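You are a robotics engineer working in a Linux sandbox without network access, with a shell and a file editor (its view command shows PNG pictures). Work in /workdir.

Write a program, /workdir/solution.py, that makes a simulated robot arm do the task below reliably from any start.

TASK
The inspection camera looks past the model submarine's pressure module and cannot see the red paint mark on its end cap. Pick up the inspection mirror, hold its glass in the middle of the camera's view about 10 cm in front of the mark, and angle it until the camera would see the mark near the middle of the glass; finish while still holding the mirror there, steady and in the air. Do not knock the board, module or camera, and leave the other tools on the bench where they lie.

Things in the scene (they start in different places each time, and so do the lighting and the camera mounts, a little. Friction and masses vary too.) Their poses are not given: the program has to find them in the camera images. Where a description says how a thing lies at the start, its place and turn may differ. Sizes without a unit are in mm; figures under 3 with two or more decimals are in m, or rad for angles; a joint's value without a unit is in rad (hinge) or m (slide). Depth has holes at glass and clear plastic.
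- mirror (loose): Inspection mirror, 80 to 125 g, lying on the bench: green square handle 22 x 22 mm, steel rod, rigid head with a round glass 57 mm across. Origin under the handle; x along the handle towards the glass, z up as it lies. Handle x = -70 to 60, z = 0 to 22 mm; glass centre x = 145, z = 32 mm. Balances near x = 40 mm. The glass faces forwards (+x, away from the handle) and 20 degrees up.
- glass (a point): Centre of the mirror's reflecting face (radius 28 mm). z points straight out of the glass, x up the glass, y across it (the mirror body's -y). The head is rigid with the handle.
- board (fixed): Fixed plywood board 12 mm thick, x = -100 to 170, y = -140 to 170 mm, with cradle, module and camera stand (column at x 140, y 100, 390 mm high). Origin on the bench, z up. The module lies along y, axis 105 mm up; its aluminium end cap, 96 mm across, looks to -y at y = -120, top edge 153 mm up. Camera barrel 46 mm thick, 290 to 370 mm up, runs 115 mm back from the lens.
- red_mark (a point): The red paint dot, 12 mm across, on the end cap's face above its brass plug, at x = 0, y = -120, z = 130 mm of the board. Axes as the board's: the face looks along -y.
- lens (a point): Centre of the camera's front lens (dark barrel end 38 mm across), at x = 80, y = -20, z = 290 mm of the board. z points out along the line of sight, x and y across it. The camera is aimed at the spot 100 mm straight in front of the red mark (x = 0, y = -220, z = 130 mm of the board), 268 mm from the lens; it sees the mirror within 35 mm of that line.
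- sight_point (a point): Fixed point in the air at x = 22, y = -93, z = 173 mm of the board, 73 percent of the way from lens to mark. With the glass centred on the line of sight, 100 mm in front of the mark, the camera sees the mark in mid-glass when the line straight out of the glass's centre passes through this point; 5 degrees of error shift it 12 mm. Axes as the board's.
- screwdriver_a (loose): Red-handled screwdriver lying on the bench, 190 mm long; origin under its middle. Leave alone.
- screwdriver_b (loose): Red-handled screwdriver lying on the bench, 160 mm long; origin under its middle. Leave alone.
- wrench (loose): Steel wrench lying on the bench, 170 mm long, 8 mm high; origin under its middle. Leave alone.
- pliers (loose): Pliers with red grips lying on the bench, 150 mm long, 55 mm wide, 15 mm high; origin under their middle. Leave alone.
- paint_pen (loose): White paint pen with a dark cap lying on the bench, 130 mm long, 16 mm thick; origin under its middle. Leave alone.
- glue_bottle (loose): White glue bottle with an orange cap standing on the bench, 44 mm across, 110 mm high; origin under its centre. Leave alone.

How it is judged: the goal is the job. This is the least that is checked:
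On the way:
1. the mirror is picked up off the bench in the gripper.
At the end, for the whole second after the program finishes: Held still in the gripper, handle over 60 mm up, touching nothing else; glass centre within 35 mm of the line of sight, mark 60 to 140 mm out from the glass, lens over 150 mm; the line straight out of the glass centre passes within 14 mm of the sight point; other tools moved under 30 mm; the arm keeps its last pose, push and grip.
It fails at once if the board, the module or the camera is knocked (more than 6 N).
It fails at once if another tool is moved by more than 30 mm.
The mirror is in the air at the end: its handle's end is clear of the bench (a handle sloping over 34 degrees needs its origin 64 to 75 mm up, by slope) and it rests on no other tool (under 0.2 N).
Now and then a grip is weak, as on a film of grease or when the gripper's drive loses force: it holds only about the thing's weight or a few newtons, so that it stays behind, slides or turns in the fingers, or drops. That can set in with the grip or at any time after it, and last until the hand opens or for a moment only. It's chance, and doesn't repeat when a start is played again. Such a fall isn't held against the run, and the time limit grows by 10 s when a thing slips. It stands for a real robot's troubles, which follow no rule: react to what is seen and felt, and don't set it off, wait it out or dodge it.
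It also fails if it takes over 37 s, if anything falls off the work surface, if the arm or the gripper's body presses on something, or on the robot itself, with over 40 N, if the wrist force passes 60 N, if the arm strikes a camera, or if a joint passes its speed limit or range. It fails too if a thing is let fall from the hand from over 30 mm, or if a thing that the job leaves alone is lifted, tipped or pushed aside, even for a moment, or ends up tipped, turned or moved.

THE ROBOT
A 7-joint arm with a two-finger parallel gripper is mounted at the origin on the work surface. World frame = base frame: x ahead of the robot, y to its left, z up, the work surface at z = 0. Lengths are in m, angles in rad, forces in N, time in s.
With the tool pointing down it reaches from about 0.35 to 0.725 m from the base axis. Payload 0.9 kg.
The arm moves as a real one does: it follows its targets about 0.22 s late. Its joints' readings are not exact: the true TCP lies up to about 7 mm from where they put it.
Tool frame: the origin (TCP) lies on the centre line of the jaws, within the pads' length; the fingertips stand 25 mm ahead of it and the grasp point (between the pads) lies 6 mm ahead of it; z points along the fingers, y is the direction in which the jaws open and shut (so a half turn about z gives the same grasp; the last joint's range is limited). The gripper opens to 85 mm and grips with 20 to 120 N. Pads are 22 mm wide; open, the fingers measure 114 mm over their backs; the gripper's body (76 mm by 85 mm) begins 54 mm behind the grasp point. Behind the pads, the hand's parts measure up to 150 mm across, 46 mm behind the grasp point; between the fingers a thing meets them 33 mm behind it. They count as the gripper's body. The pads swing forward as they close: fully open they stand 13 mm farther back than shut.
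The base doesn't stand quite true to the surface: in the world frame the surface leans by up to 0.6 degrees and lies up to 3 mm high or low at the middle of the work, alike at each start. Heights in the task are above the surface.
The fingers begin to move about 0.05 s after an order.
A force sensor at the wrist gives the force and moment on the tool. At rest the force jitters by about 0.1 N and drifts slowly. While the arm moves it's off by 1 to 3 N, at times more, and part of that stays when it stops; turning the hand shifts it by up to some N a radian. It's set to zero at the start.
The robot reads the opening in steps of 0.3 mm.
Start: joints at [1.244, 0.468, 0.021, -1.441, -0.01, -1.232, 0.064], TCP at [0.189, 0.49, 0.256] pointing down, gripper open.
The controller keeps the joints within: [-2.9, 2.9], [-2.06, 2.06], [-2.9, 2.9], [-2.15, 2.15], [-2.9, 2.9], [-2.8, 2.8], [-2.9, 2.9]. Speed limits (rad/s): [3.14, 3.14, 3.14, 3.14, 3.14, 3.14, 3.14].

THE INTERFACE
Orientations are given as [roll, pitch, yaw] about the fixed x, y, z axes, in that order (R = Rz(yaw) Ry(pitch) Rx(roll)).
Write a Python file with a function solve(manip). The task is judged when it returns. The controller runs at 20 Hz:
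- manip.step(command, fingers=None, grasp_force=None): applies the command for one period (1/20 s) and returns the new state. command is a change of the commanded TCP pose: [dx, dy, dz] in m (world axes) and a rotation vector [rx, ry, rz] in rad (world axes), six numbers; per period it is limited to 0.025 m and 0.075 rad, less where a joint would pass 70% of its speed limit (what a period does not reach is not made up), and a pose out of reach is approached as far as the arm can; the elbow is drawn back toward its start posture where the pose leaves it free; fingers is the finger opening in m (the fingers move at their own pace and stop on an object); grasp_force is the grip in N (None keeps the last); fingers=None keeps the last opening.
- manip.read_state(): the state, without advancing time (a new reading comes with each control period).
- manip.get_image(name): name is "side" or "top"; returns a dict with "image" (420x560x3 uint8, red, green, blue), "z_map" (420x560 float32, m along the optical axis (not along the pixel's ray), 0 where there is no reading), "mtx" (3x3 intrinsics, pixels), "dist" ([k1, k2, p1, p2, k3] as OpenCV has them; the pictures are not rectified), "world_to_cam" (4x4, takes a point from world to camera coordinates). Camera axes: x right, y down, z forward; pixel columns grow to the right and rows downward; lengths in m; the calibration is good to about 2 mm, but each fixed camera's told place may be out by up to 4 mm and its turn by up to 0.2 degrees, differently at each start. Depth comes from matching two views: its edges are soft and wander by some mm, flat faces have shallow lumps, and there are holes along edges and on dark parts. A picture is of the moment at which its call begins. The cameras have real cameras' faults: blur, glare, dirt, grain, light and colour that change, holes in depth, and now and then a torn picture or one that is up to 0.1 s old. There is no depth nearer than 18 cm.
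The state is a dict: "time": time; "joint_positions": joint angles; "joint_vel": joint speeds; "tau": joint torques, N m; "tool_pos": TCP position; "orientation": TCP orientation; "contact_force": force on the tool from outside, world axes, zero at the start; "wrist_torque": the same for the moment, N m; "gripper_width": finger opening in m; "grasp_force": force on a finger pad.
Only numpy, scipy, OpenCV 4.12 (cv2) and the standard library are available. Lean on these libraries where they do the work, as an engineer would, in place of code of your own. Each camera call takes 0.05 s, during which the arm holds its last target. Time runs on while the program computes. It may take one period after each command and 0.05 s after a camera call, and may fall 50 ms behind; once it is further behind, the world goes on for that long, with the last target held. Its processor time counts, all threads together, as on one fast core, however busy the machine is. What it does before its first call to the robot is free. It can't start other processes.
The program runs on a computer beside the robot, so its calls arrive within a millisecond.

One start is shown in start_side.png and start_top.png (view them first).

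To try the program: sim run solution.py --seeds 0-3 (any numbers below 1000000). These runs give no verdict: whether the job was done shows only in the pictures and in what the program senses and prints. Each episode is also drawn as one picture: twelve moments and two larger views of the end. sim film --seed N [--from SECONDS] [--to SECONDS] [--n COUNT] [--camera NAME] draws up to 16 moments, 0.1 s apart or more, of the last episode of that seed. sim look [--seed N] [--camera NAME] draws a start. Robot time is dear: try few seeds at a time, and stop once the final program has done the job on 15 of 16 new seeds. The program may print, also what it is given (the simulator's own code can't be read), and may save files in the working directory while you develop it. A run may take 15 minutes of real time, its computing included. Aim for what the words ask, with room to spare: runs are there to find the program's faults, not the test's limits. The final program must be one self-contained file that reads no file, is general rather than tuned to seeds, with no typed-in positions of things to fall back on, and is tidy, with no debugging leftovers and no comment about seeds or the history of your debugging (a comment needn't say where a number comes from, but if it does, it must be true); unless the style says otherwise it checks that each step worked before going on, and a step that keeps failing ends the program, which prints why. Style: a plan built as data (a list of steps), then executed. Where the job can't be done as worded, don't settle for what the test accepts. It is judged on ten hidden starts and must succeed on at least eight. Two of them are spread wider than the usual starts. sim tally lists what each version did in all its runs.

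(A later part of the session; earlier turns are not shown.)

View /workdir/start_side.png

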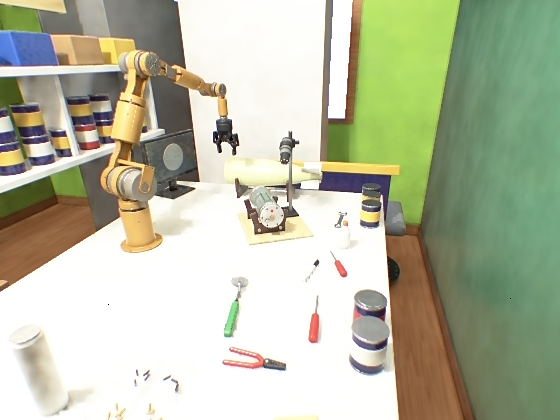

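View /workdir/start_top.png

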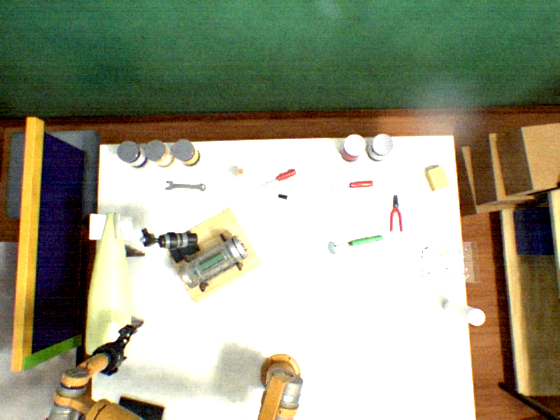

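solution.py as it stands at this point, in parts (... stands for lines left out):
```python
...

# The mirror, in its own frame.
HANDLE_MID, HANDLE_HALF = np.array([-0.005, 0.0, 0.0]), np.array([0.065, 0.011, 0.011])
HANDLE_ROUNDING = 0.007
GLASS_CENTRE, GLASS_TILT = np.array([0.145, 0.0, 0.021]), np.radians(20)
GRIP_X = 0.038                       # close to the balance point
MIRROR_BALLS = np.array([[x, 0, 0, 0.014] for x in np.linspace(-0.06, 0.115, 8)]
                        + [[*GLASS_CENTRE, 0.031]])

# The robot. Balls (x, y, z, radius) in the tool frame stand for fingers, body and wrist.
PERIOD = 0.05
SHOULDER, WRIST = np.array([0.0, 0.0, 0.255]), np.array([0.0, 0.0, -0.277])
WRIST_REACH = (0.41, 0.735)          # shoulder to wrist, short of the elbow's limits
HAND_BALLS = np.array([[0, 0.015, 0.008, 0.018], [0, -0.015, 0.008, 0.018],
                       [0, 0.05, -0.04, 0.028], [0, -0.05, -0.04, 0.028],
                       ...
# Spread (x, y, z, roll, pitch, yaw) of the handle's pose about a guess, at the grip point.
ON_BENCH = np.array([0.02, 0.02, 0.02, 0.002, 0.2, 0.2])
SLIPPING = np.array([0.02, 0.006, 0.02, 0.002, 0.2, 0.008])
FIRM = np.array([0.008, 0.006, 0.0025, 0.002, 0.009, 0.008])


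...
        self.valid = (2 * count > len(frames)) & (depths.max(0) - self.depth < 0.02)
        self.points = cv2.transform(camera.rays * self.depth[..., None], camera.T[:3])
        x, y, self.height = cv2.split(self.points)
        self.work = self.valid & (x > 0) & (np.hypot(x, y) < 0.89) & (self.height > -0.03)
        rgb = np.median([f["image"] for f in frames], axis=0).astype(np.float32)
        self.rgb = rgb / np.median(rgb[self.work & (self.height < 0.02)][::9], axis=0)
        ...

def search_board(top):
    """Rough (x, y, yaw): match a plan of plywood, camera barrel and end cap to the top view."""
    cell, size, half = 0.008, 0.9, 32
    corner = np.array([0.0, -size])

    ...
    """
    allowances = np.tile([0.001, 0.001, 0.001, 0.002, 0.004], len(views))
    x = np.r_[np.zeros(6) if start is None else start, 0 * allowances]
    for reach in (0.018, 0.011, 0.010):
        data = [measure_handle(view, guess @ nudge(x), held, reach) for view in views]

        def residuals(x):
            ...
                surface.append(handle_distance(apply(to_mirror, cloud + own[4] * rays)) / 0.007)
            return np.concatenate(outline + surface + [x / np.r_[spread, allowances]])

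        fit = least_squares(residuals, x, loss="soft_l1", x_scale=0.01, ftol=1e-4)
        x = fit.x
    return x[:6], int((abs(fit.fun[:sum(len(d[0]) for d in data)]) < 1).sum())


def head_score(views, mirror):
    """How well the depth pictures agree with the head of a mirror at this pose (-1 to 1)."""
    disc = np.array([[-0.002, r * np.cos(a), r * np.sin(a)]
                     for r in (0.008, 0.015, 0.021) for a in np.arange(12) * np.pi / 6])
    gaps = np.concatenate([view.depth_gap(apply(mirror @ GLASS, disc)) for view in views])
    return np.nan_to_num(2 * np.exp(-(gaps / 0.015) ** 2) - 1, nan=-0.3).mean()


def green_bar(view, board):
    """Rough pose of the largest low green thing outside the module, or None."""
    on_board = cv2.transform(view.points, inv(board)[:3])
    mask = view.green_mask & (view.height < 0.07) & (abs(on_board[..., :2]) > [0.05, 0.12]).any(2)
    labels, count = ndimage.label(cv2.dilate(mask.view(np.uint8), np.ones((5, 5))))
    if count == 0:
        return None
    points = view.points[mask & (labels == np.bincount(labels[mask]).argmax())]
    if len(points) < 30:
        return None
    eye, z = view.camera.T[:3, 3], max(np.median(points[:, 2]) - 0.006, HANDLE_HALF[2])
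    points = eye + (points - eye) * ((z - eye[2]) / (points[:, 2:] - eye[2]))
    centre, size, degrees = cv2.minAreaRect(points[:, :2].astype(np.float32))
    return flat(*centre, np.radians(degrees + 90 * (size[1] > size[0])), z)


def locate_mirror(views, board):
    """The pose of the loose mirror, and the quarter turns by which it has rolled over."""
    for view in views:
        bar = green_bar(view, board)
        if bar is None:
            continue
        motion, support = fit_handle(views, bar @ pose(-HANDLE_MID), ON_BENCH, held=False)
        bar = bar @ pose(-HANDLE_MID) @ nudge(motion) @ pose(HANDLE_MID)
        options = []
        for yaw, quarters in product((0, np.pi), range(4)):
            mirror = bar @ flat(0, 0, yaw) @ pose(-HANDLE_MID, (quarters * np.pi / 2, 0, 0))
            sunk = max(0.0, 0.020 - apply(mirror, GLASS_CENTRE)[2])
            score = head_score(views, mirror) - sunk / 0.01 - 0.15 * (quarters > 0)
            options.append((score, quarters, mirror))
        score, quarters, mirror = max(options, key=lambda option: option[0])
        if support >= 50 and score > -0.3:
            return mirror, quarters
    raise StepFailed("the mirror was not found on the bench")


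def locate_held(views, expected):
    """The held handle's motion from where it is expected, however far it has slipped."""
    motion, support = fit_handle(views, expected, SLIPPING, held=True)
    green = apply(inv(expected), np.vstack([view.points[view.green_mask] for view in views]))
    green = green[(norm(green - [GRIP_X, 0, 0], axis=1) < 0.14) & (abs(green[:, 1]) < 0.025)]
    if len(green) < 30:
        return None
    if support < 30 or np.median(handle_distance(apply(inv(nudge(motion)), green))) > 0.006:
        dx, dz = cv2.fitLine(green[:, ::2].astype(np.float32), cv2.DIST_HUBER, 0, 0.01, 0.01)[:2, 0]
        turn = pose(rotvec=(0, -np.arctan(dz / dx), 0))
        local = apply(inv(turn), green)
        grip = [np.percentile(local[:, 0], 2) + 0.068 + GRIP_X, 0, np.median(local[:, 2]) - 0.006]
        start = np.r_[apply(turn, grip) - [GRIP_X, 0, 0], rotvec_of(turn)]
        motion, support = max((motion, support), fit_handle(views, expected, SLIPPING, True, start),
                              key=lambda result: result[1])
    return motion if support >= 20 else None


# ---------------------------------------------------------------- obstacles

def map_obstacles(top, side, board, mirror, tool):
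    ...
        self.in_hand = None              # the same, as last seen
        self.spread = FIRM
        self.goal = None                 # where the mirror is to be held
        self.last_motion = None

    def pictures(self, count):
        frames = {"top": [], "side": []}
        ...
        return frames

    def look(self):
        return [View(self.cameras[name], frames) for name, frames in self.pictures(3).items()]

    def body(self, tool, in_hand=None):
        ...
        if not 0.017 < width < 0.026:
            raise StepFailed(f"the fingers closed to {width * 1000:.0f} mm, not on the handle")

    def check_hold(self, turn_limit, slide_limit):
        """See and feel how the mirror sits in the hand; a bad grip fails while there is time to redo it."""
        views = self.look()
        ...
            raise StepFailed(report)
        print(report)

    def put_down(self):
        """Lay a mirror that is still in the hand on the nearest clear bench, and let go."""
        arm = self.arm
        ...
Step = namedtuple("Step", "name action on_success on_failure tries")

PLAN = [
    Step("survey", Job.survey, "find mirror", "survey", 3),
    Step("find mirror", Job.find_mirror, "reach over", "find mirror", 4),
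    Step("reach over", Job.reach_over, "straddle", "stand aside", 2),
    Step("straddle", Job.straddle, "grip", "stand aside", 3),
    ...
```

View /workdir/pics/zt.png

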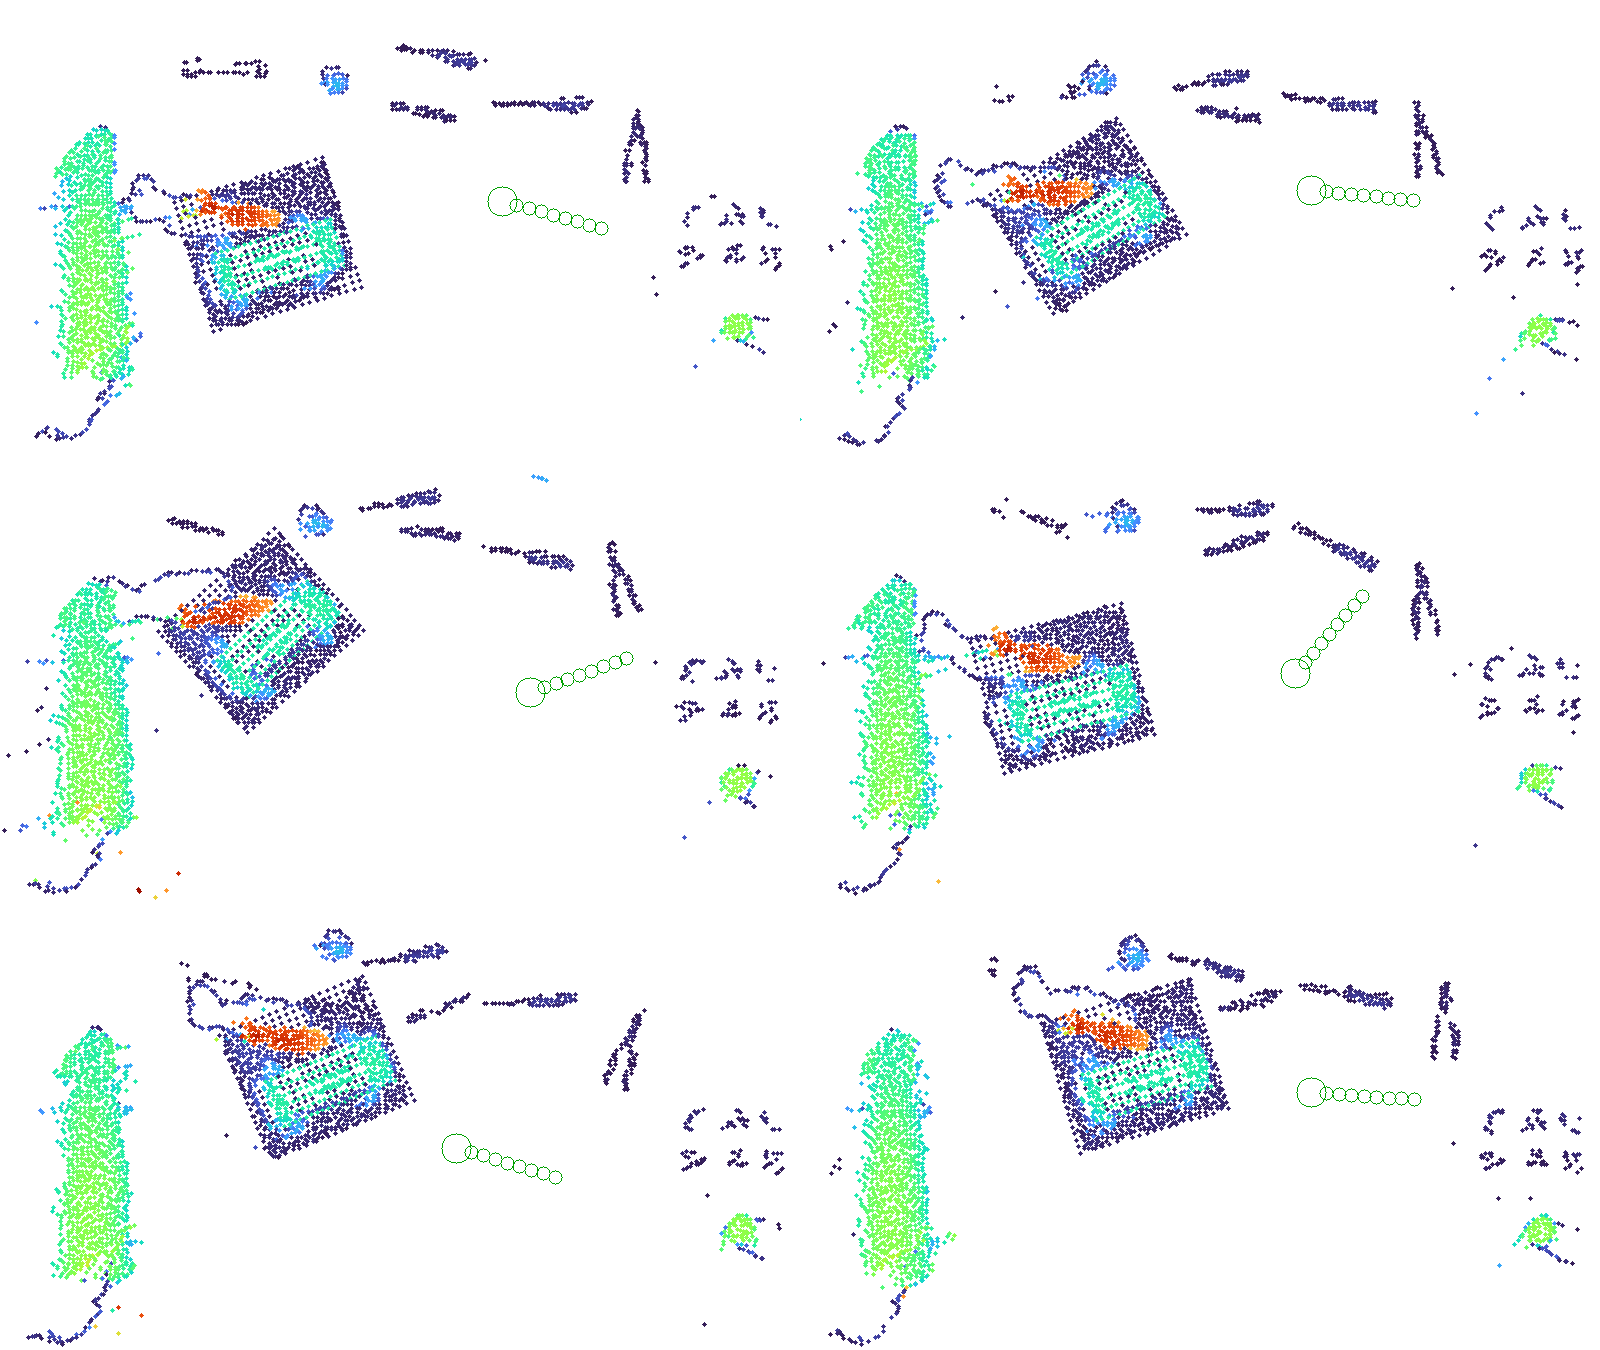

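```bash
cd /workdir; cat > ed.py <<'E'
import re
s=open('solution.py').read()
def rep(a,b):
    global s
    assert s.count(a)==1,(s.count(a),a); s=s.replace(a,b)
def between(a,b,new):
    global s
    i=s.index(a); j=s.index(b,i); s=s[:i]+new+s[j:]
E
cat > e1.py <<'E'
exec(open('ed.py').read())
rep("(np.hypot(x, y) < 0.89)","(np.hypot(x, y) < WORK_RADIUS)")
rep("cell, size, half = 0.008, 0.9, 32","cell, size, half = 0.008, WORK_RADIUS, 32")
rep("PERIOD = 0.05\n","PERIOD = 0.05\nWORK_RADIUS = 0.96                   # nothing farther from the base matters\n")
rep("FIRM = np.array([0.008, 0.006, 0.0025, 0.002, 0.009, 0.008])","FIRM = np.array([0.008, 0.006, 0.0025, 0.002, 0.012, 0.008])")
rep("    for reach in (0.018, 0.011, 0.010):\n","    for reach in (0.018, 0.012) + (0.010,) * 5:\n")
rep("""ftol=1e-4)
        x = fit.x
""","""ftol=1e-4)
        change, x = abs(nudge(fit.x) - nudge(x))[:3] @ [0.1, 0.1, 0.1, 1], fit.x
        if reach <= 0.010 and change.max() < 0.0005:
            break
""")
between("def head_score","# ---------------------------------------------------------------- obstacles",'''def head_score(views, mirror):
    """+1 if the cameras' rays stop at the head of a mirror at this pose, -1 if at the bench."""
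    disc = apply(mirror @ GLASS, [[-0.002, r * np.cos(a), r * np.sin(a)]
                                  for r in (0.008, 0.015, 0.021) for a in np.arange(12) * np.pi / 6])
    seen = np.concatenate([view.sample(np.where(view.valid, view.height, np.nan), disc, order=0)
                           for view in views])
    model = np.tile(np.maximum(disc[:, 2], 0.02), len(views))
    score = np.where(seen < model + 0.02, np.clip(2 * seen / model - 1, -1, 1), -0.3)
    return score.mean()


def green_bars(view, board):
    """Rough poses of the two largest low green things outside the module."""
    on_board = cv2.transform(view.points, inv(board)[:3])
    mask = view.green_mask & (view.height < 0.07) & (abs(on_board[..., :2]) > [0.05, 0.12]).any(2)
    labels, _ = ndimage.label(cv2.dilate(mask.view(np.uint8), np.ones((5, 5))))
    eye = view.camera.T[:3, 3]
    for label, count in Counter(labels[mask].tolist()).most_common(2):
        if count >= 30:
            points = view.points[mask & (labels == label)]
            z = max(np.median(points[:, 2]) - 0.006, HANDLE_HALF[2])
            points = eye + (points - eye) * ((z - eye[2]) / (points[:, 2:] - eye[2]))
            centre, size, degrees = cv2.minAreaRect(points[:, :2].astype(np.float32))
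            yield flat(*centre, np.radians(degrees + 90 * (size[1] > size[0])), z)


def locate_mirror(views, board):
    """The pose of the loose mirror, and the quarter turns by which it has rolled over."""
    for bar in (bar for view in views for bar in green_bars(view, board)):
        motion, support = fit_handle(views, bar @ pose(-HANDLE_MID), ON_BENCH, held=False)
        bar = bar @ pose(-HANDLE_MID) @ nudge(motion) @ pose(HANDLE_MID)
        options = []
        for yaw, quarters in product((0, np.pi), range(4)):
            mirror = bar @ flat(0, 0, yaw) @ pose(-HANDLE_MID, (quarters * np.pi / 2, 0, 0))
            sunk = max(0.0, 0.022 - apply(mirror, GLASS_CENTRE)[2])
            score = head_score(views, mirror) - sunk / 0.01 - 0.1 * (quarters > 0)
            options.append((score, quarters, mirror))
        score, quarters, mirror = max(options, key=lambda option: option[0])
        if support >= 50 and score > -0.3:
            return mirror, quarters
    raise StepFailed("the mirror was not found on the bench")


def locate_held(views, expected):
    """The held handle's motion from where it is expected, however far it has slipped, or None."""
    green = apply(inv(expected), np.vstack([view.points[view.green_mask] for view in views]))
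    green = green[(norm(green - [GRIP_X, 0, 0], axis=1) < 0.15) & (abs(green[:, 1]) < 0.025)]
    starts = [np.zeros(6)]
    if len(green) >= 30:
        dx, dz = cv2.fitLine(green[:, ::2].astype(np.float32), cv2.DIST_HUBER, 0, 0.01, 0.01)[:2, 0]
        turn = pose(rotvec=(0, -np.arctan2(dz * np.sign(dx), abs(dx)), 0))
        local = apply(inv(turn), green)
        tail, top = np.percentile(local[:, 0], 2), np.median(local[:, 2])
        grip = apply(turn, [tail - TAIL[0] + GRIP_X, 0, top - 0.006])
        starts.append(np.r_[grip - [GRIP_X, 0, 0], rotvec_of(turn)])
    fits = [fit_handle(views, expected, SLIPPING, True, start) for start in starts]
    motion, support = fits[0] if fits[0][1] + 3 >= fits[-1][1] else fits[-1]
    return motion if support >= 20 else None


''')
rep("HANDLE_ROUNDING = 0.007\n","HANDLE_ROUNDING = 0.007\nTAIL = np.array([-0.070, 0.0, 0.0])\n")
between("    def check_hold","    def put_down",'''    def check_hold(self, slack):
        """See and feel how the mirror sits in the hand, and return where its tail is.

        A grip that has slipped or gone weak fails, as long as there is time to redo it.
        """
        views = self.look()
        expected = self.arm.tool @ self.gripped
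        motion = locate_held(views, expected)
        if motion is None:
            raise StepFailed("the handle cannot be seen in the hand")
        shift = apply(nudge(motion), TAIL) - TAIL
        slip = max(abs(motion[4]) / 0.07, abs(shift[2]) / 0.005, abs(shift[0]) / 0.015) / slack
        trouble = None
        if slip > 3:
            self.deadline = TIME_LIMIT + SLIP_BONUS
        if slip > 1:
            trouble = (f"the mirror turned {np.degrees(motion[4]):.0f} degrees in the fingers "
                       f"and its tail moved {norm(shift) * 1000:.0f} mm")
        else:
            motion, _ = fit_handle(views, expected, self.spread, True, motion)
        self.in_hand = self.gripped @ nudge(motion)
        if self.arm.state["grasp_force"] < GRIP_FORCE / 4:
            trouble = "the grip has lost its force"
        if trouble and self.arm.state["time"] + REGRIP_TIME < self.deadline:
            raise StepFailed(trouble)
        return apply(self.in_hand, TAIL)

    def lift(self):
        self.arm.move([raised(self.arm.target, 0.10)], 0.2)
        self.check_hold(slack=2.0)

    def carry(self):
        self.goal = self.choose_goal(self.in_hand)
        self.travel(self.goal @ inv(self.in_hand))

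    def aim(self):
        self.tail = self.check_hold(slack=1.0)
        self.arm.move([self.goal @ inv(self.in_hand)], 0.05)

    def confirm(self):
        creep = norm(self.check_hold(slack=1.2) - self.tail)
        glass = inv(self.board) @ self.arm.tool @ self.in_hand @ GLASS
        miss = norm(apply(inv(glass), SIGHT_POINT)[1:])
        off_line = norm(np.cross(glass[:3, 3] - AIM_SPOT, TO_LENS))
        report = (f"glass {norm(glass[:3, 3] - MARK) * 1000:.0f} mm from the mark, "
                  f"{off_line * 1000:.1f} mm off the line of sight, aimed {miss * 1000:.1f} mm "
                  f"from the sight point, handle moved {creep * 1000:.1f} mm in the hand")
        if miss > 0.005 or off_line > 0.008 or creep > 0.004:
            raise StepFailed(report)
        print(report)

''')
rep("        self.last_motion = None\n","        self.tail = None                 # the handle's end in the tool frame, when last aimed\n")
rep("self.pictures(3).items()","self.pictures(4).items()")
open('solution.py','w').write(s)
E
python3 e1.py; sed -i 's/round(head_score(\(.*\))),2) for q/round(float(head_score(\1))),2) for q/' off.py; OMP_NUM_THREADS=1 python3 off.py
cat > wrap.py <<'E'

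import pickle as _pk, time as _tm
_solve=solve
_REC={'looks':[],'log':[]}; _J=[]
INSPECT=True
def _fm(x): return np.r_[x[:3]*1e3,np.degrees(x[3:6])].round(1)
_lh=locate_held
def locate_held(v,e):
    m=_lh(v,e); _REC['looks'][-1]['expected']=e
    print('   free',None if m is None else _fm(m), None if m is None else ((apply(nudge(m),TAIL)-TAIL)*1e3).round(1)); return m
_pic=Job.pictures
def _pictures(self,n):
    f=_pic(self,n); _REC['looks'].append(dict(f,state=self.arm.state,step=_J[-1][1],bench=self.arm.bench.copy())); return f
Job.pictures=_pictures
_st=Arm.step
def _step(self,*a,**k):
    try: _st(self,*a,**k)
    finally: _REC['log'].append((_J[-1][1],self.command,self.state))
Arm.step=_step
def _w(st):
    def f(j):
        _J.append((j,st.name)); _T.append('%s@%.1f'%(st.name,j.arm.state['time'])); HOOK(j,st.name); st.action(j)
        if st.name in('aim','confirm'):
            T=pose((-GRIP_X,0,0))@inv(j.gripped)@j.in_hand@pose((GRIP_X,0,0)); print('   used',_fm(np.r_[T[:3,3],rotvec_of(T)]))
        if st.name=='find mirror': print('   board',j.board[:2,3].round(3),round(heading(j.board),2),'mirror',j.mirror[:3,3].round(3),Rotation.from_matrix(j.mirror[:3,:3]).as_euler('xyz',degrees=True).round(1),j.lies_flat,j.opening)
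        if st.name=='straddle': print('   bench z',j.arm.bench[2,3].round(4))
    return st._replace(action=f)
_T=[]
def HOOK(j,name): pass
PLAN=[_w(s) for s in PLAN]
def solve(m):
    np.set_printoptions(suppress=True,linewidth=200)
    _solve(m); print(' '.join(_T)); j=_J[-1][0]
    print('   q',j.arm.state['joint_positions'].round(2),'tilt',np.degrees(tilt(j.arm.tool)).round(1))
    _REC.update(board=j.board,final=j.arm.tool,in_hand=j.in_hand,gripped=j.gripped,cams={n:c.T for n,c in j.cameras.items()})
    if INSPECT and j.arm.holding and j.arm.state['time']<30:
        _J.append((j,'inspect')); g=pose(apply(j.arm.tool@j.in_hand,GLASS_CENTRE))
        for hd in (20,35,50,170):
            T=g@flat(0,0,np.radians(hd)-heading(j.goal))@inv(g)@j.arm.target
            if .4<norm(apply(T,WRIST)-SHOULDER)<.74 and lift_needed(j.obstacles,j.body(T,j.in_hand),.01)<0 and abs(spin(T))<2.6:
                j.arm.move([g@flat(0,0,a)@inv(g)@j.arm.target for a in np.linspace(0,np.radians(hd)-heading(j.goal),12)[1:]],.2); j.pictures(5); _REC['inspect_tool']=j.arm.tool; break
    _pk.dump(_REC,open('/workdir/data/dev_%d.pkl'%_tm.time_ns(),'wb'))
E
cat solution.py wrap.py > dev.py; sim run dev.py --seeds 2-5
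```

```text
0.48 0.16 board [0.3814 0.2394] 0.2915 mirror [ 0.4586 -0.3447] 1.295 True 0.058 [0.038  0.     0.0171] -1.26 2909
   head [[0.76, -0.0, 0.02, 0.04], [-0.97, -0.95, -0.98, -0.97]] 148 tilt 1.6
0.46 0.15 board [0.4456 0.1987] 0.5399 mirror [ 0.5046 -0.3671] 1.469 True 0.058 [0.038  0.     0.0171] -1.1 2909
   head [[0.93, 0.13, 0.11, 0.17], [-0.93, -0.96, -0.91, -0.91]] 148 tilt 1.6
0.42 0.16 board [0.5222 0.2434] 0.7214 mirror [ 0.4628 -0.397 ] 1.906 True 0.058 [0.038  0.     0.0171] -0.56 3035
   head [[0.98, 0.43, 0.38, 0.18], [-0.7, -0.45, -0.7, -0.74]] 144 tilt 5.0
0.42 0.15 board [0.393  0.2514] 0.2511 mirror [ 0.5622 -0.2855] 2.434 True 0.058 [ 0.038  -0.      0.0171] -0.25 2852
   head [[0.86, 0.13, 0.16, 0.09], [-0.78, -0.97, -0.95, -0.81]] 148 tilt 1.6
0.43 0.16 board [0.5374 0.1392] 0.3891 mirror [ 0.3622 -0.2525] 1.278 True 0.058 [0.038  0.     0.0171] -1.34 2950
   head [[0.89, 0.18, 0.13, 0.13], [-0.98, -0.96, -0.95, -0.99]] 148 tilt 1.6
0.42 0.16 board [0.5385 0.1053] 0.2906 mirror [ 0.5043 -0.3688] 1.506 True 0.058 [0.038  0.     0.0171] -1.06 2920
   head [[0.79, -0.19, 0.02, 0.19], [-0.99, -0.95, -0.96, -0.99]] 148 tilt 1.6
lift [ 3.2 -0.9  0.2  0.  -0.8  0. ] [ 3.1 -0.9 -0.3  0.  -0.2 -0. ] 0.11
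     [0, 0, 0.008, 0, 0, 0] [ 3.2 -0.9  0.1  0.  -0.8  0. ]
     [0.02, 0, 0, 0, 0.15, 0] [ 3.  -0.8  0.4 -0.  -0.9  0. ]
     [0, 0, 0, 0, -0.5, 0] [ 3.2 -0.9  0.1  0.  -0.7  0. ]
     [0.01, 0, 0.01, 0, 0.9, 0] [ 3.2 -0.9  0.2 -0.  -0.9  0. ]
final [-0.  -4.4 -2.2  0.   1.   0. ] [-0.1 -4.6 -0.8 -0.   0.1 -0. ] 0.11
     [0, 0, 0.008, 0, 0, 0] [-0.  -4.4 -2.2  0.   1.   0. ]
     [0.02, 0, 0, 0, 0.15, 0] [-0.2 -4.4 -2.  -0.   0.9  0. ]
     [0, 0, 0, 0, -0.5, 0] [ 0.5 -3.8 -2.1  0.   2.3  0.1]
     [0.01, 0, 0.01, 0, 0.9, 0] [-0.  -4.4 -2.1 -0.   1.   0. ]
lift [-8.4  6.7  2.7 -0.  -1.  -0.2] [-6.9  7.   0.7 -0.  -0.2 -0.1] 0.13
     [0, 0, 0.008, 0, 0, 0] [-8.2  6.6  2.6 -0.  -1.  -0.1]
     [0.02, 0, 0, 0, 0.15, 0] [-8.8  6.7  2.9  0.  -1.  -0.2]
     [0, 0, 0, 0, -0.5, 0] [-12.6  -2.9  -2.9   0.   13.2   0.2]
     [0.01, 0, 0.01, 0, 0.9, 0] [-8.1  6.7  2.6  0.1 -1.1 -0.1]
final [ 0.5 -0.3  2.4  0.  -1.5  0. ] [ 0.8 -0.6  0.7  0.  -0.3 -0.1] 0.1
     [0, 0, 0.008, 0, 0, 0] [ 0.4 -0.4  2.4  0.  -1.7  0. ]
     [0.02, 0, 0, 0, 0.15, 0] [-0.2 -0.2  2.8 -0.  -1.8  0. ]
     [0, 0, 0, 0, -0.5, 0] [-0.3  0.4  3.1 -0.  -0.6 -0. ]
     [0.01, 0, 0.01, 0, 0.9, 0] [-0.  -0.3  2.7 -0.  -1.8  0. ]
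seed 2: stopped at 26.42 s: the program stopped with an error, or used up its computing time (26.42 s, 1.42 s of it while the program computed)
  peaks (forces smoothed over 0.04 s; joint_speed as a share of its limit): {'wrist_N': 20.23, 'joint_speed': 0.31}
  printed:
    Traceback (most recent call last):
      File "/workdir/dev.py", line 832, in solve
        _pk.dump(_REC,open('/workdir/data/dev_%d.pkl'%_tm.time_ns(),'wb'))
        ~~~~~~~~^^^^^^^^^^^^^^^^^^^^^^^^^^^^^^^^^^^^^^^^^^^^^^^^^^^^^^^^^^
    OSError: [Errno 27] File too large
       board [0.381 0.239] 0.29 mirror [ 0.459 -0.344  0.011] [ 0.   0.  74.2] True 0.058
       bench z -0.0077
    10.0 s, lift failed: the mirror slipped out of the fingers
       board [0.381 0.239] 0.29 mirror [ 0.46  -0.345  0.011] [ 0.   0.  74.3] True 0.058
       bench z -0.0075
       free [ 1.6 -4.1 -1.4  0.   0.3  0.4] [ 1.6 -4.8 -0.7]
       free [-3.  -6.7  1.5  0.  -0.4 -0.1] [-3.  -6.6  0.8]
       used [-3.  -6.8  0.7  0.   0.  -0.1]
       free [-5.1 -6.8  1.4 -0.  -0.6  0.1] [-5.1 -7.1  0.3]
    glass 102 mm from the mark, 1.5 mm off the line of sight, aimed 1.4 mm from the sight point, handle moved 1.9 mm in the hand
       used [-4.8 -6.7  0.4  0.  -0.   0.2]
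    Done at 24.0 s.
    survey@0.0 find mirror@0.5 reach over@1.3 straddle@5.4 grip@9.1 lift@9.5 put down@10.0 stand aside@10.0 find mirror@12.1 reach over@12.5 straddle@14.9 grip@18.3 lift@18.7 carry@20.4 aim@22.3 confirm@23.6
       q [-0.08  0.48 -0.01 -1.87 -0.04 -0.77  1.39] tilt 1.7
seed 3: stopped at 17.95 s: the program stopped with an error, or used up its computing time (17.95 s, 1.25 s of it while the program computed)
  peaks (forces smoothed over 0.04 s; joint_speed as a share of its limit): {'wrist_N': 17.95, 'joint_speed': 0.33}
  printed:
    Traceback (most recent call last):
      File "/workdir/dev.py", line 832, in solve
        _pk.dump(_REC,open('/workdir/data/dev_%d.pkl'%_tm.time_ns(),'wb'))
        ~~~~~~~~^^^^^^^^^^^^^^^^^^^^^^^^^^^^^^^^^^^^^^^^^^^^^^^^^^^^^^^^^^
    OSError: [Errno 27] File too large
       board [0.446 0.199] 0.54 mirror [ 0.505 -0.367  0.011] [ 0.   0.  84.3] True 0.058
       bench z -0.0084
       free [ 2.3  1.9 -1.3 -0.   0.7  0.1] [2.3 1.6 0. ]
       free [ 1.7  0.5 -5.3 -0.   2.5 -0.1] [ 1.8  0.8 -0.6]
       used [ 1.7  0.5 -1.6  0.   0.1 -0.1]
       free [ 1.6  0.7 -5.9 -0.   3.1 -0.2] [ 1.7  1.  -0.1]
    glass 100 mm from the mark, 0.3 mm off the line of sight, aimed 0.6 mm from the sight point, handle moved 0.4 mm in the hand
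       used [ 1.6  0.8 -1.5 -0.   0.2 -0.1]
    Done at 15.0 s.
    survey@0.0 find mirror@0.5 reach over@1.3 straddle@5.5 grip@9.2 lift@9.6 carry@11.3 aim@13.4 confirm@14.6
       q [-0.13  0.74  0.08 -1.37 -0.1  -1.02  1.18] tilt 1.5
seed 4: stopped at 17.07 s: the program stopped with an error, or used up its computing time (17.07 s, 1.27 s of it while the program computed)
  peaks (forces smoothed over 0.04 s; joint_speed as a share of its limit): {'wrist_N': 17.36, 'joint_speed': 0.33}
  printed:
    Traceback (most recent call last):
      File "/workdir/dev.py", line 832, in solve
        _pk.dump(_REC,open('/workdir/data/dev_%d.pkl'%_tm.time_ns(),'wb'))
        ~~~~~~~~^^^^^^^^^^^^^^^^^^^^^^^^^^^^^^^^^^^^^^^^^^^^^^^^^^^^^^^^^^
    OSError: [Errno 27] File too large
       board [0.539 0.105] 0.29 mirror [ 0.505 -0.369  0.011] [ 0.   0.  86.3] True 0.058
       bench z -0.0061
       free [-0.1  3.8 -1.5 -0.  -0.8 -0.1] [-0.1  4.  -3. ]
       free [ 0.3  4.3 -1.7 -0.  -0.   0. ] [ 0.3  4.3 -1.7]
       used [ 0.1  4.3 -1.2 -0.  -0.1  0. ]
       free [ 1.3  3.9 -1.  -0.  -0.9  0.1] [ 1.3  3.7 -2.7]
    glass 99 mm from the mark, 0.6 mm off the line of sight, aimed 0.1 mm from the sight point, handle moved 1.3 mm in the hand
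       used [ 1.2  3.9 -1.4 -0.  -0.2  0.1]
    Done at 14.3 s.
    survey@0.0 find mirror@0.5 reach over@1.3 straddle@5.4 grip@8.9 lift@9.3 carry@11.0 aim@12.7 confirm@13.9
       q [-0.31  0.84  0.08 -1.16 -0.1  -1.13  1.24] tilt 1.8
seed 5: stopped at 30.86 s: the program stopped with an error, or used up its computing time (30.86 s, 1.66 s of it while the program computed)
  peaks (forces smoothed over 0.04 s; joint_speed as a share of its limit): {'wrist_N': 25.0, 'joint_speed': 0.26}
  printed:
    Traceback (most recent call last):
      File "/workdir/dev.py", line 832, in solve
        _pk.dump(_REC,open('/workdir/data/dev_%d.pkl'%_tm.time_ns(),'wb'))
        ~~~~~~~~^^^^^^^^^^^^^^^^^^^^^^^^^^^^^^^^^^^^^^^^^^^^^^^^^^^^^^^^^^
    OSError: [Errno 27] File too large
       board [0.537 0.139] 0.39 mirror [ 0.363 -0.253  0.011] [ 0.   0.  73.3] True 0.058
       bench z -0.0057
       free [ 0.7 -2.  -0.8  0.   0.9  0.1] [ 0.7 -2.2  0.9]
       free [-2.5 -0.4  0.6 -0.   2.5 -0.2] [-2.4 -0.   5.3]
    13.9 s, aim failed: the mirror turned 2 degrees in the fingers and its tail moved 6 mm
       board [0.537 0.139] 0.39 mirror [ 0.599 -0.226  0.011] [ 0.   0.  97.2] True 0.058
       bench z -0.0069
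       free [ 0.4 -1.3  0.8 -0.   0.3 -0.1] [ 0.4 -1.   1.2]
       free [-0.6 -0.8  2.1 -0.   0.3 -0.1] [-0.6 -0.5  2.8]
       used [-0.3 -0.8  1.9 -0.   0.2 -0.1]
       free [-1.3 -0.7  0.5 -0.   1.6 -0.2] [-1.2 -0.3  3.4]
    glass 100 mm from the mark, 0.1 mm off the line of sight, aimed 0.6 mm from the sight point, handle moved 0.5 mm in the hand
       used [-0.8 -0.6  1.6  0.   0.3 -0.2]
    Done at 30.9 s.
    survey@0.0 find mirror@0.5 reach over@1.3 straddle@5.2 grip@8.6 lift@9.0 carry@11.1 aim@13.5 put down@13.9 stand aside@16.9 find mirror@19.4 reach over@19.8 straddle@22.0 grip@25.6 lift@26.0 carry@27.7 aim@29.2 confirm@30.5
       q [-0.25  0.86  0.1  -1.11 -0.11 -1.15  1.21] tilt 1.5
seed 2 drawn, picture: /workdir/pics/film_12_2.png
seed 3 drawn, picture: /workdir/pics/film_12_3.png
seed 4 drawn, picture: /workdir/pics/film_12_4.png
seed 5 drawn, picture: /workdir/pics/film_12_5.png
4 run
```

View /workdir/pics/film_12_5.png

```bash
cd /workdir; ls -la data | tail -5; df -h . | tail -1; rm data/dev_*; python3 - <<'E'
s=open('wrap.py').read()
s=s.replace("    _pk.dump(_REC,open('/workdir/data/dev_%d.pkl'%_tm.time_ns(),'wb'))\n","""    n=_tm.time_ns(); looks=_REC.pop('looks'); _REC['n']=len(looks); print('   rec',n)
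    _pk.dump(_REC,open('/workdir/data/dev_%d.pkl'%n,'wb'))
    for i,l in enumerate(looks): _pk.dump(l,open('/workdir/data/look_%d_%d.pkl'%(n,i),'wb'))
""")
open('wrap.py','w').write(s)
E
cat solution.py wrap.py > dev.py; sim run dev.py --seeds 5-8
```

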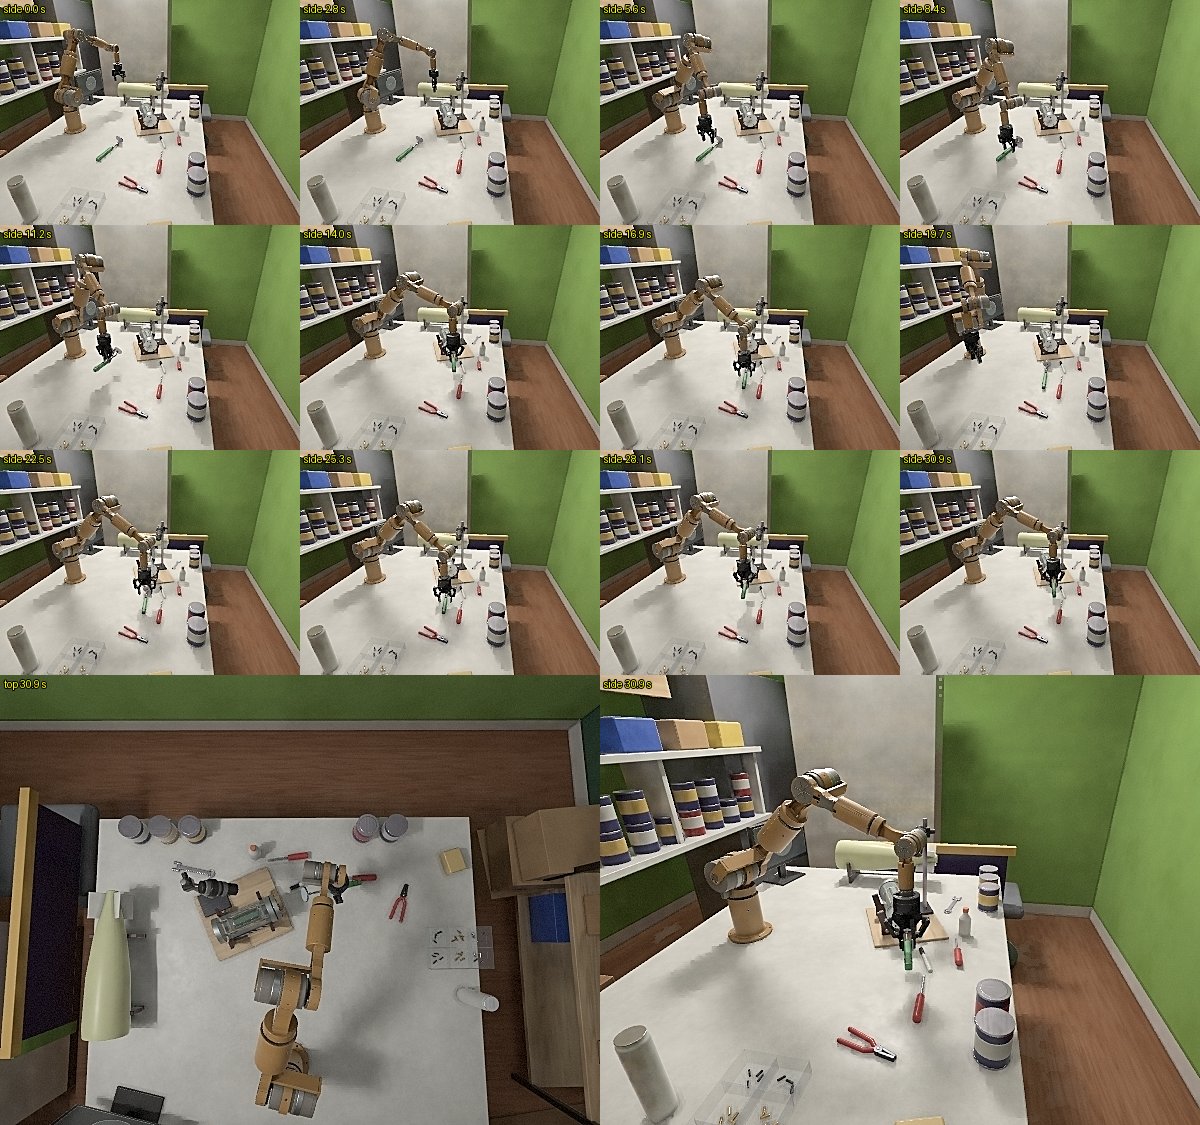

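```text
-rw-r--r-- 1 agent agent 67108864 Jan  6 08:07 dev_1799222834685609184.pkl
-rw-r--r-- 1 agent agent 67108864 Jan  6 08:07 dev_1799222851222528548.pkl
-rw-r--r-- 1 agent agent 67108864 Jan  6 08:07 dev_1799222851597207946.pkl
-rw-r--r-- 1 agent agent 49612219 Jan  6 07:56 run_1799222215125573002.pkl
-rw-r--r-- 1 agent agent 49637489 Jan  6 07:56 run_1799222216414349675.pkl
/dev/vda        252G  2.3G   79G   3% /
seed 5: ran (19.35 s, 1.4 s of it while the program computed)
  peaks (forces smoothed over 0.04 s; joint_speed as a share of its limit): {'wrist_N': 25.02, 'joint_speed': 0.33}
  printed:
       board [0.537 0.139] 0.39 mirror [ 0.362 -0.252  0.011] [ 0.   0.  73.2] True 0.058
       bench z -0.0057
       free [-0.2 -2.3 -1.2  0.   1.3  0.1] [-0.1 -2.5  1.4]
       free [-2.7 -0.3 -0.4 -0.   2.7 -0.2] [-2.6 -0.   4.7]
       used [-2.3 -0.3  1.9 -0.   0.5 -0.1]
       free [-2.9 -0.3  1.4 -0.   1.8 -0.2] [-2.9  0.1  4.8]
    glass 100 mm from the mark, 1.2 mm off the line of sight, aimed 1.5 mm from the sight point, handle moved 0.6 mm in the hand
       used [-2.6 -0.3  2.7 -0.   0.4 -0.2]
    Done at 15.4 s.
    survey@0.0 find mirror@0.5 reach over@1.3 straddle@5.2 grip@8.7 lift@9.1 carry@11.2 aim@13.7 confirm@15.0
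       q [-0.24  0.87  0.09 -1.1  -0.09 -1.16  1.2 ] tilt 1.2
       rec 1799222906473441675
seed 6: ran (27.97 s, 1.43 s of it while the program computed)
  peaks (forces smoothed over 0.04 s; joint_speed as a share of its limit): {'wrist_N': 13.58, 'joint_speed': 0.41}
  printed:
       board [0.38  0.229] 0.43 mirror [ 0.635 -0.183  0.011] [  0.   0. 101.] True 0.058
       bench z -0.0089
    9.8 s, lift failed: the mirror slipped out of the fingers
       board [0.38  0.229] 0.43 mirror [ 0.631 -0.183  0.011] [  0.    0.  100.9] True 0.058
       bench z -0.0088
       free [ 1.1  3.4 -3.1 -0.   1.1  0. ] [ 1.2  3.3 -1. ]
       free [-0.1  3.2 -5.  -0.   1.8  0.2] [-0.1  2.7 -1.6]
       used [-0.1  3.  -2.  -0.   0.   0.2]
       free [ 2.4  3.3 -5.9 -0.   2.2  0.1] [ 2.4  3.1 -1.7]
    glass 98 mm from the mark, 1.4 mm off the line of sight, aimed 1.3 mm from the sight point, handle moved 2.3 mm in the hand
       used [ 2.1  3.1 -2.3 -0.   0.1  0. ]
    Done at 23.8 s.
    survey@0.0 find mirror@0.5 reach over@1.3 straddle@5.3 grip@8.9 lift@9.3 put down@9.8 stand aside@9.8 find mirror@12.2 reach over@12.7 straddle@15.0 grip@18.5 lift@18.9 carry@20.5 aim@22.1 confirm@23.4
       q [-0.06  0.57 -0.02 -1.7  -0.03 -0.85  1.26] tilt 1.7
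       rec 1799222923519278559
seed 7: ran (18.5 s, 1.35 s of it while the program computed)
  peaks (forces smoothed over 0.04 s; joint_speed as a share of its limit): {'wrist_N': 16.03, 'joint_speed': 0.34}
  printed:
       board [0.451 0.298] 0.37 mirror [ 0.535 -0.352  0.011] [  0.    0.  148.7] True 0.058
       bench z -0.0074
       free [ 1.7  3.8  2.5 -0.  -1.4  0.1] [ 1.7  3.6 -0. ]
       free [-0.1 -1.3 -0.4 -0.   0.1  0.1] [-0.1 -1.5 -0.3]
       used [-0.  -1.3 -0.2 -0.  -0.   0.1]
       free [-0.8 -0.9 -3.6 -0.   1.8  0.1] [-0.7 -1.1 -0.2]
    glass 101 mm from the mark, 0.0 mm off the line of sight, aimed 0.6 mm from the sight point, handle moved 1.1 mm in the hand
       used [-0.8 -0.9 -0.9 -0.   0.1  0.1]
    Done at 14.9 s.
    survey@0.0 find mirror@0.5 reach over@1.4 straddle@5.1 grip@8.6 lift@9.0 carry@10.7 aim@13.1 confirm@14.5
       q [ 0.12  0.67 -0.11 -1.52  0.05 -0.94  1.38] tilt 1.7
       rec 1799222911122065638
seed 8: ran (18.24 s, 1.29 s of it while the program computed)
  peaks (forces smoothed over 0.04 s; joint_speed as a share of its limit): {'wrist_N': 17.07, 'joint_speed': 0.34}
  printed:
       board [0.417 0.163] 0.64 mirror [ 0.546 -0.243  0.011] [  0.    0.  105.1] True 0.058
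       bench z -0.0063
       free [ 0.7  1.1  0.4 -0.  -0.  -0. ] [0.7 1.2 0.4]
       free [ 1.   0.6 -3.6  0.   1.  -0.3] [ 1.   1.1 -1.7]
       used [ 0.8  0.7 -1.8  0.   0.  -0.2]
       free [ 1.7  1.4 -1.4  0.  -0.6 -0.1] [ 1.7  1.6 -2.5]
    glass 99 mm from the mark, 0.7 mm off the line of sight, aimed 1.1 mm from the sight point, handle moved 0.8 mm in the hand
       used [ 1.5  1.3 -1.5  0.  -0.2 -0.1]
    Done at 14.0 s.
    survey@0.0 find mirror@0.5 reach over@1.4 straddle@5.1 grip@8.7 lift@9.1 carry@10.8 aim@12.3 confirm@13.6
       q [-0.14  0.74  0.05 -1.35 -0.07 -1.02  1.02] tilt 1.7
       rec 1799222910330185455
seed 5 drawn, picture: /workdir/pics/film_16_5.png
seed 6 drawn, picture: /workdir/pics/film_16_6.png
seed 7 drawn, picture: /workdir/pics/film_16_7.png
seed 8 drawn, picture: /workdir/pics/film_16_8.png
4 run
```

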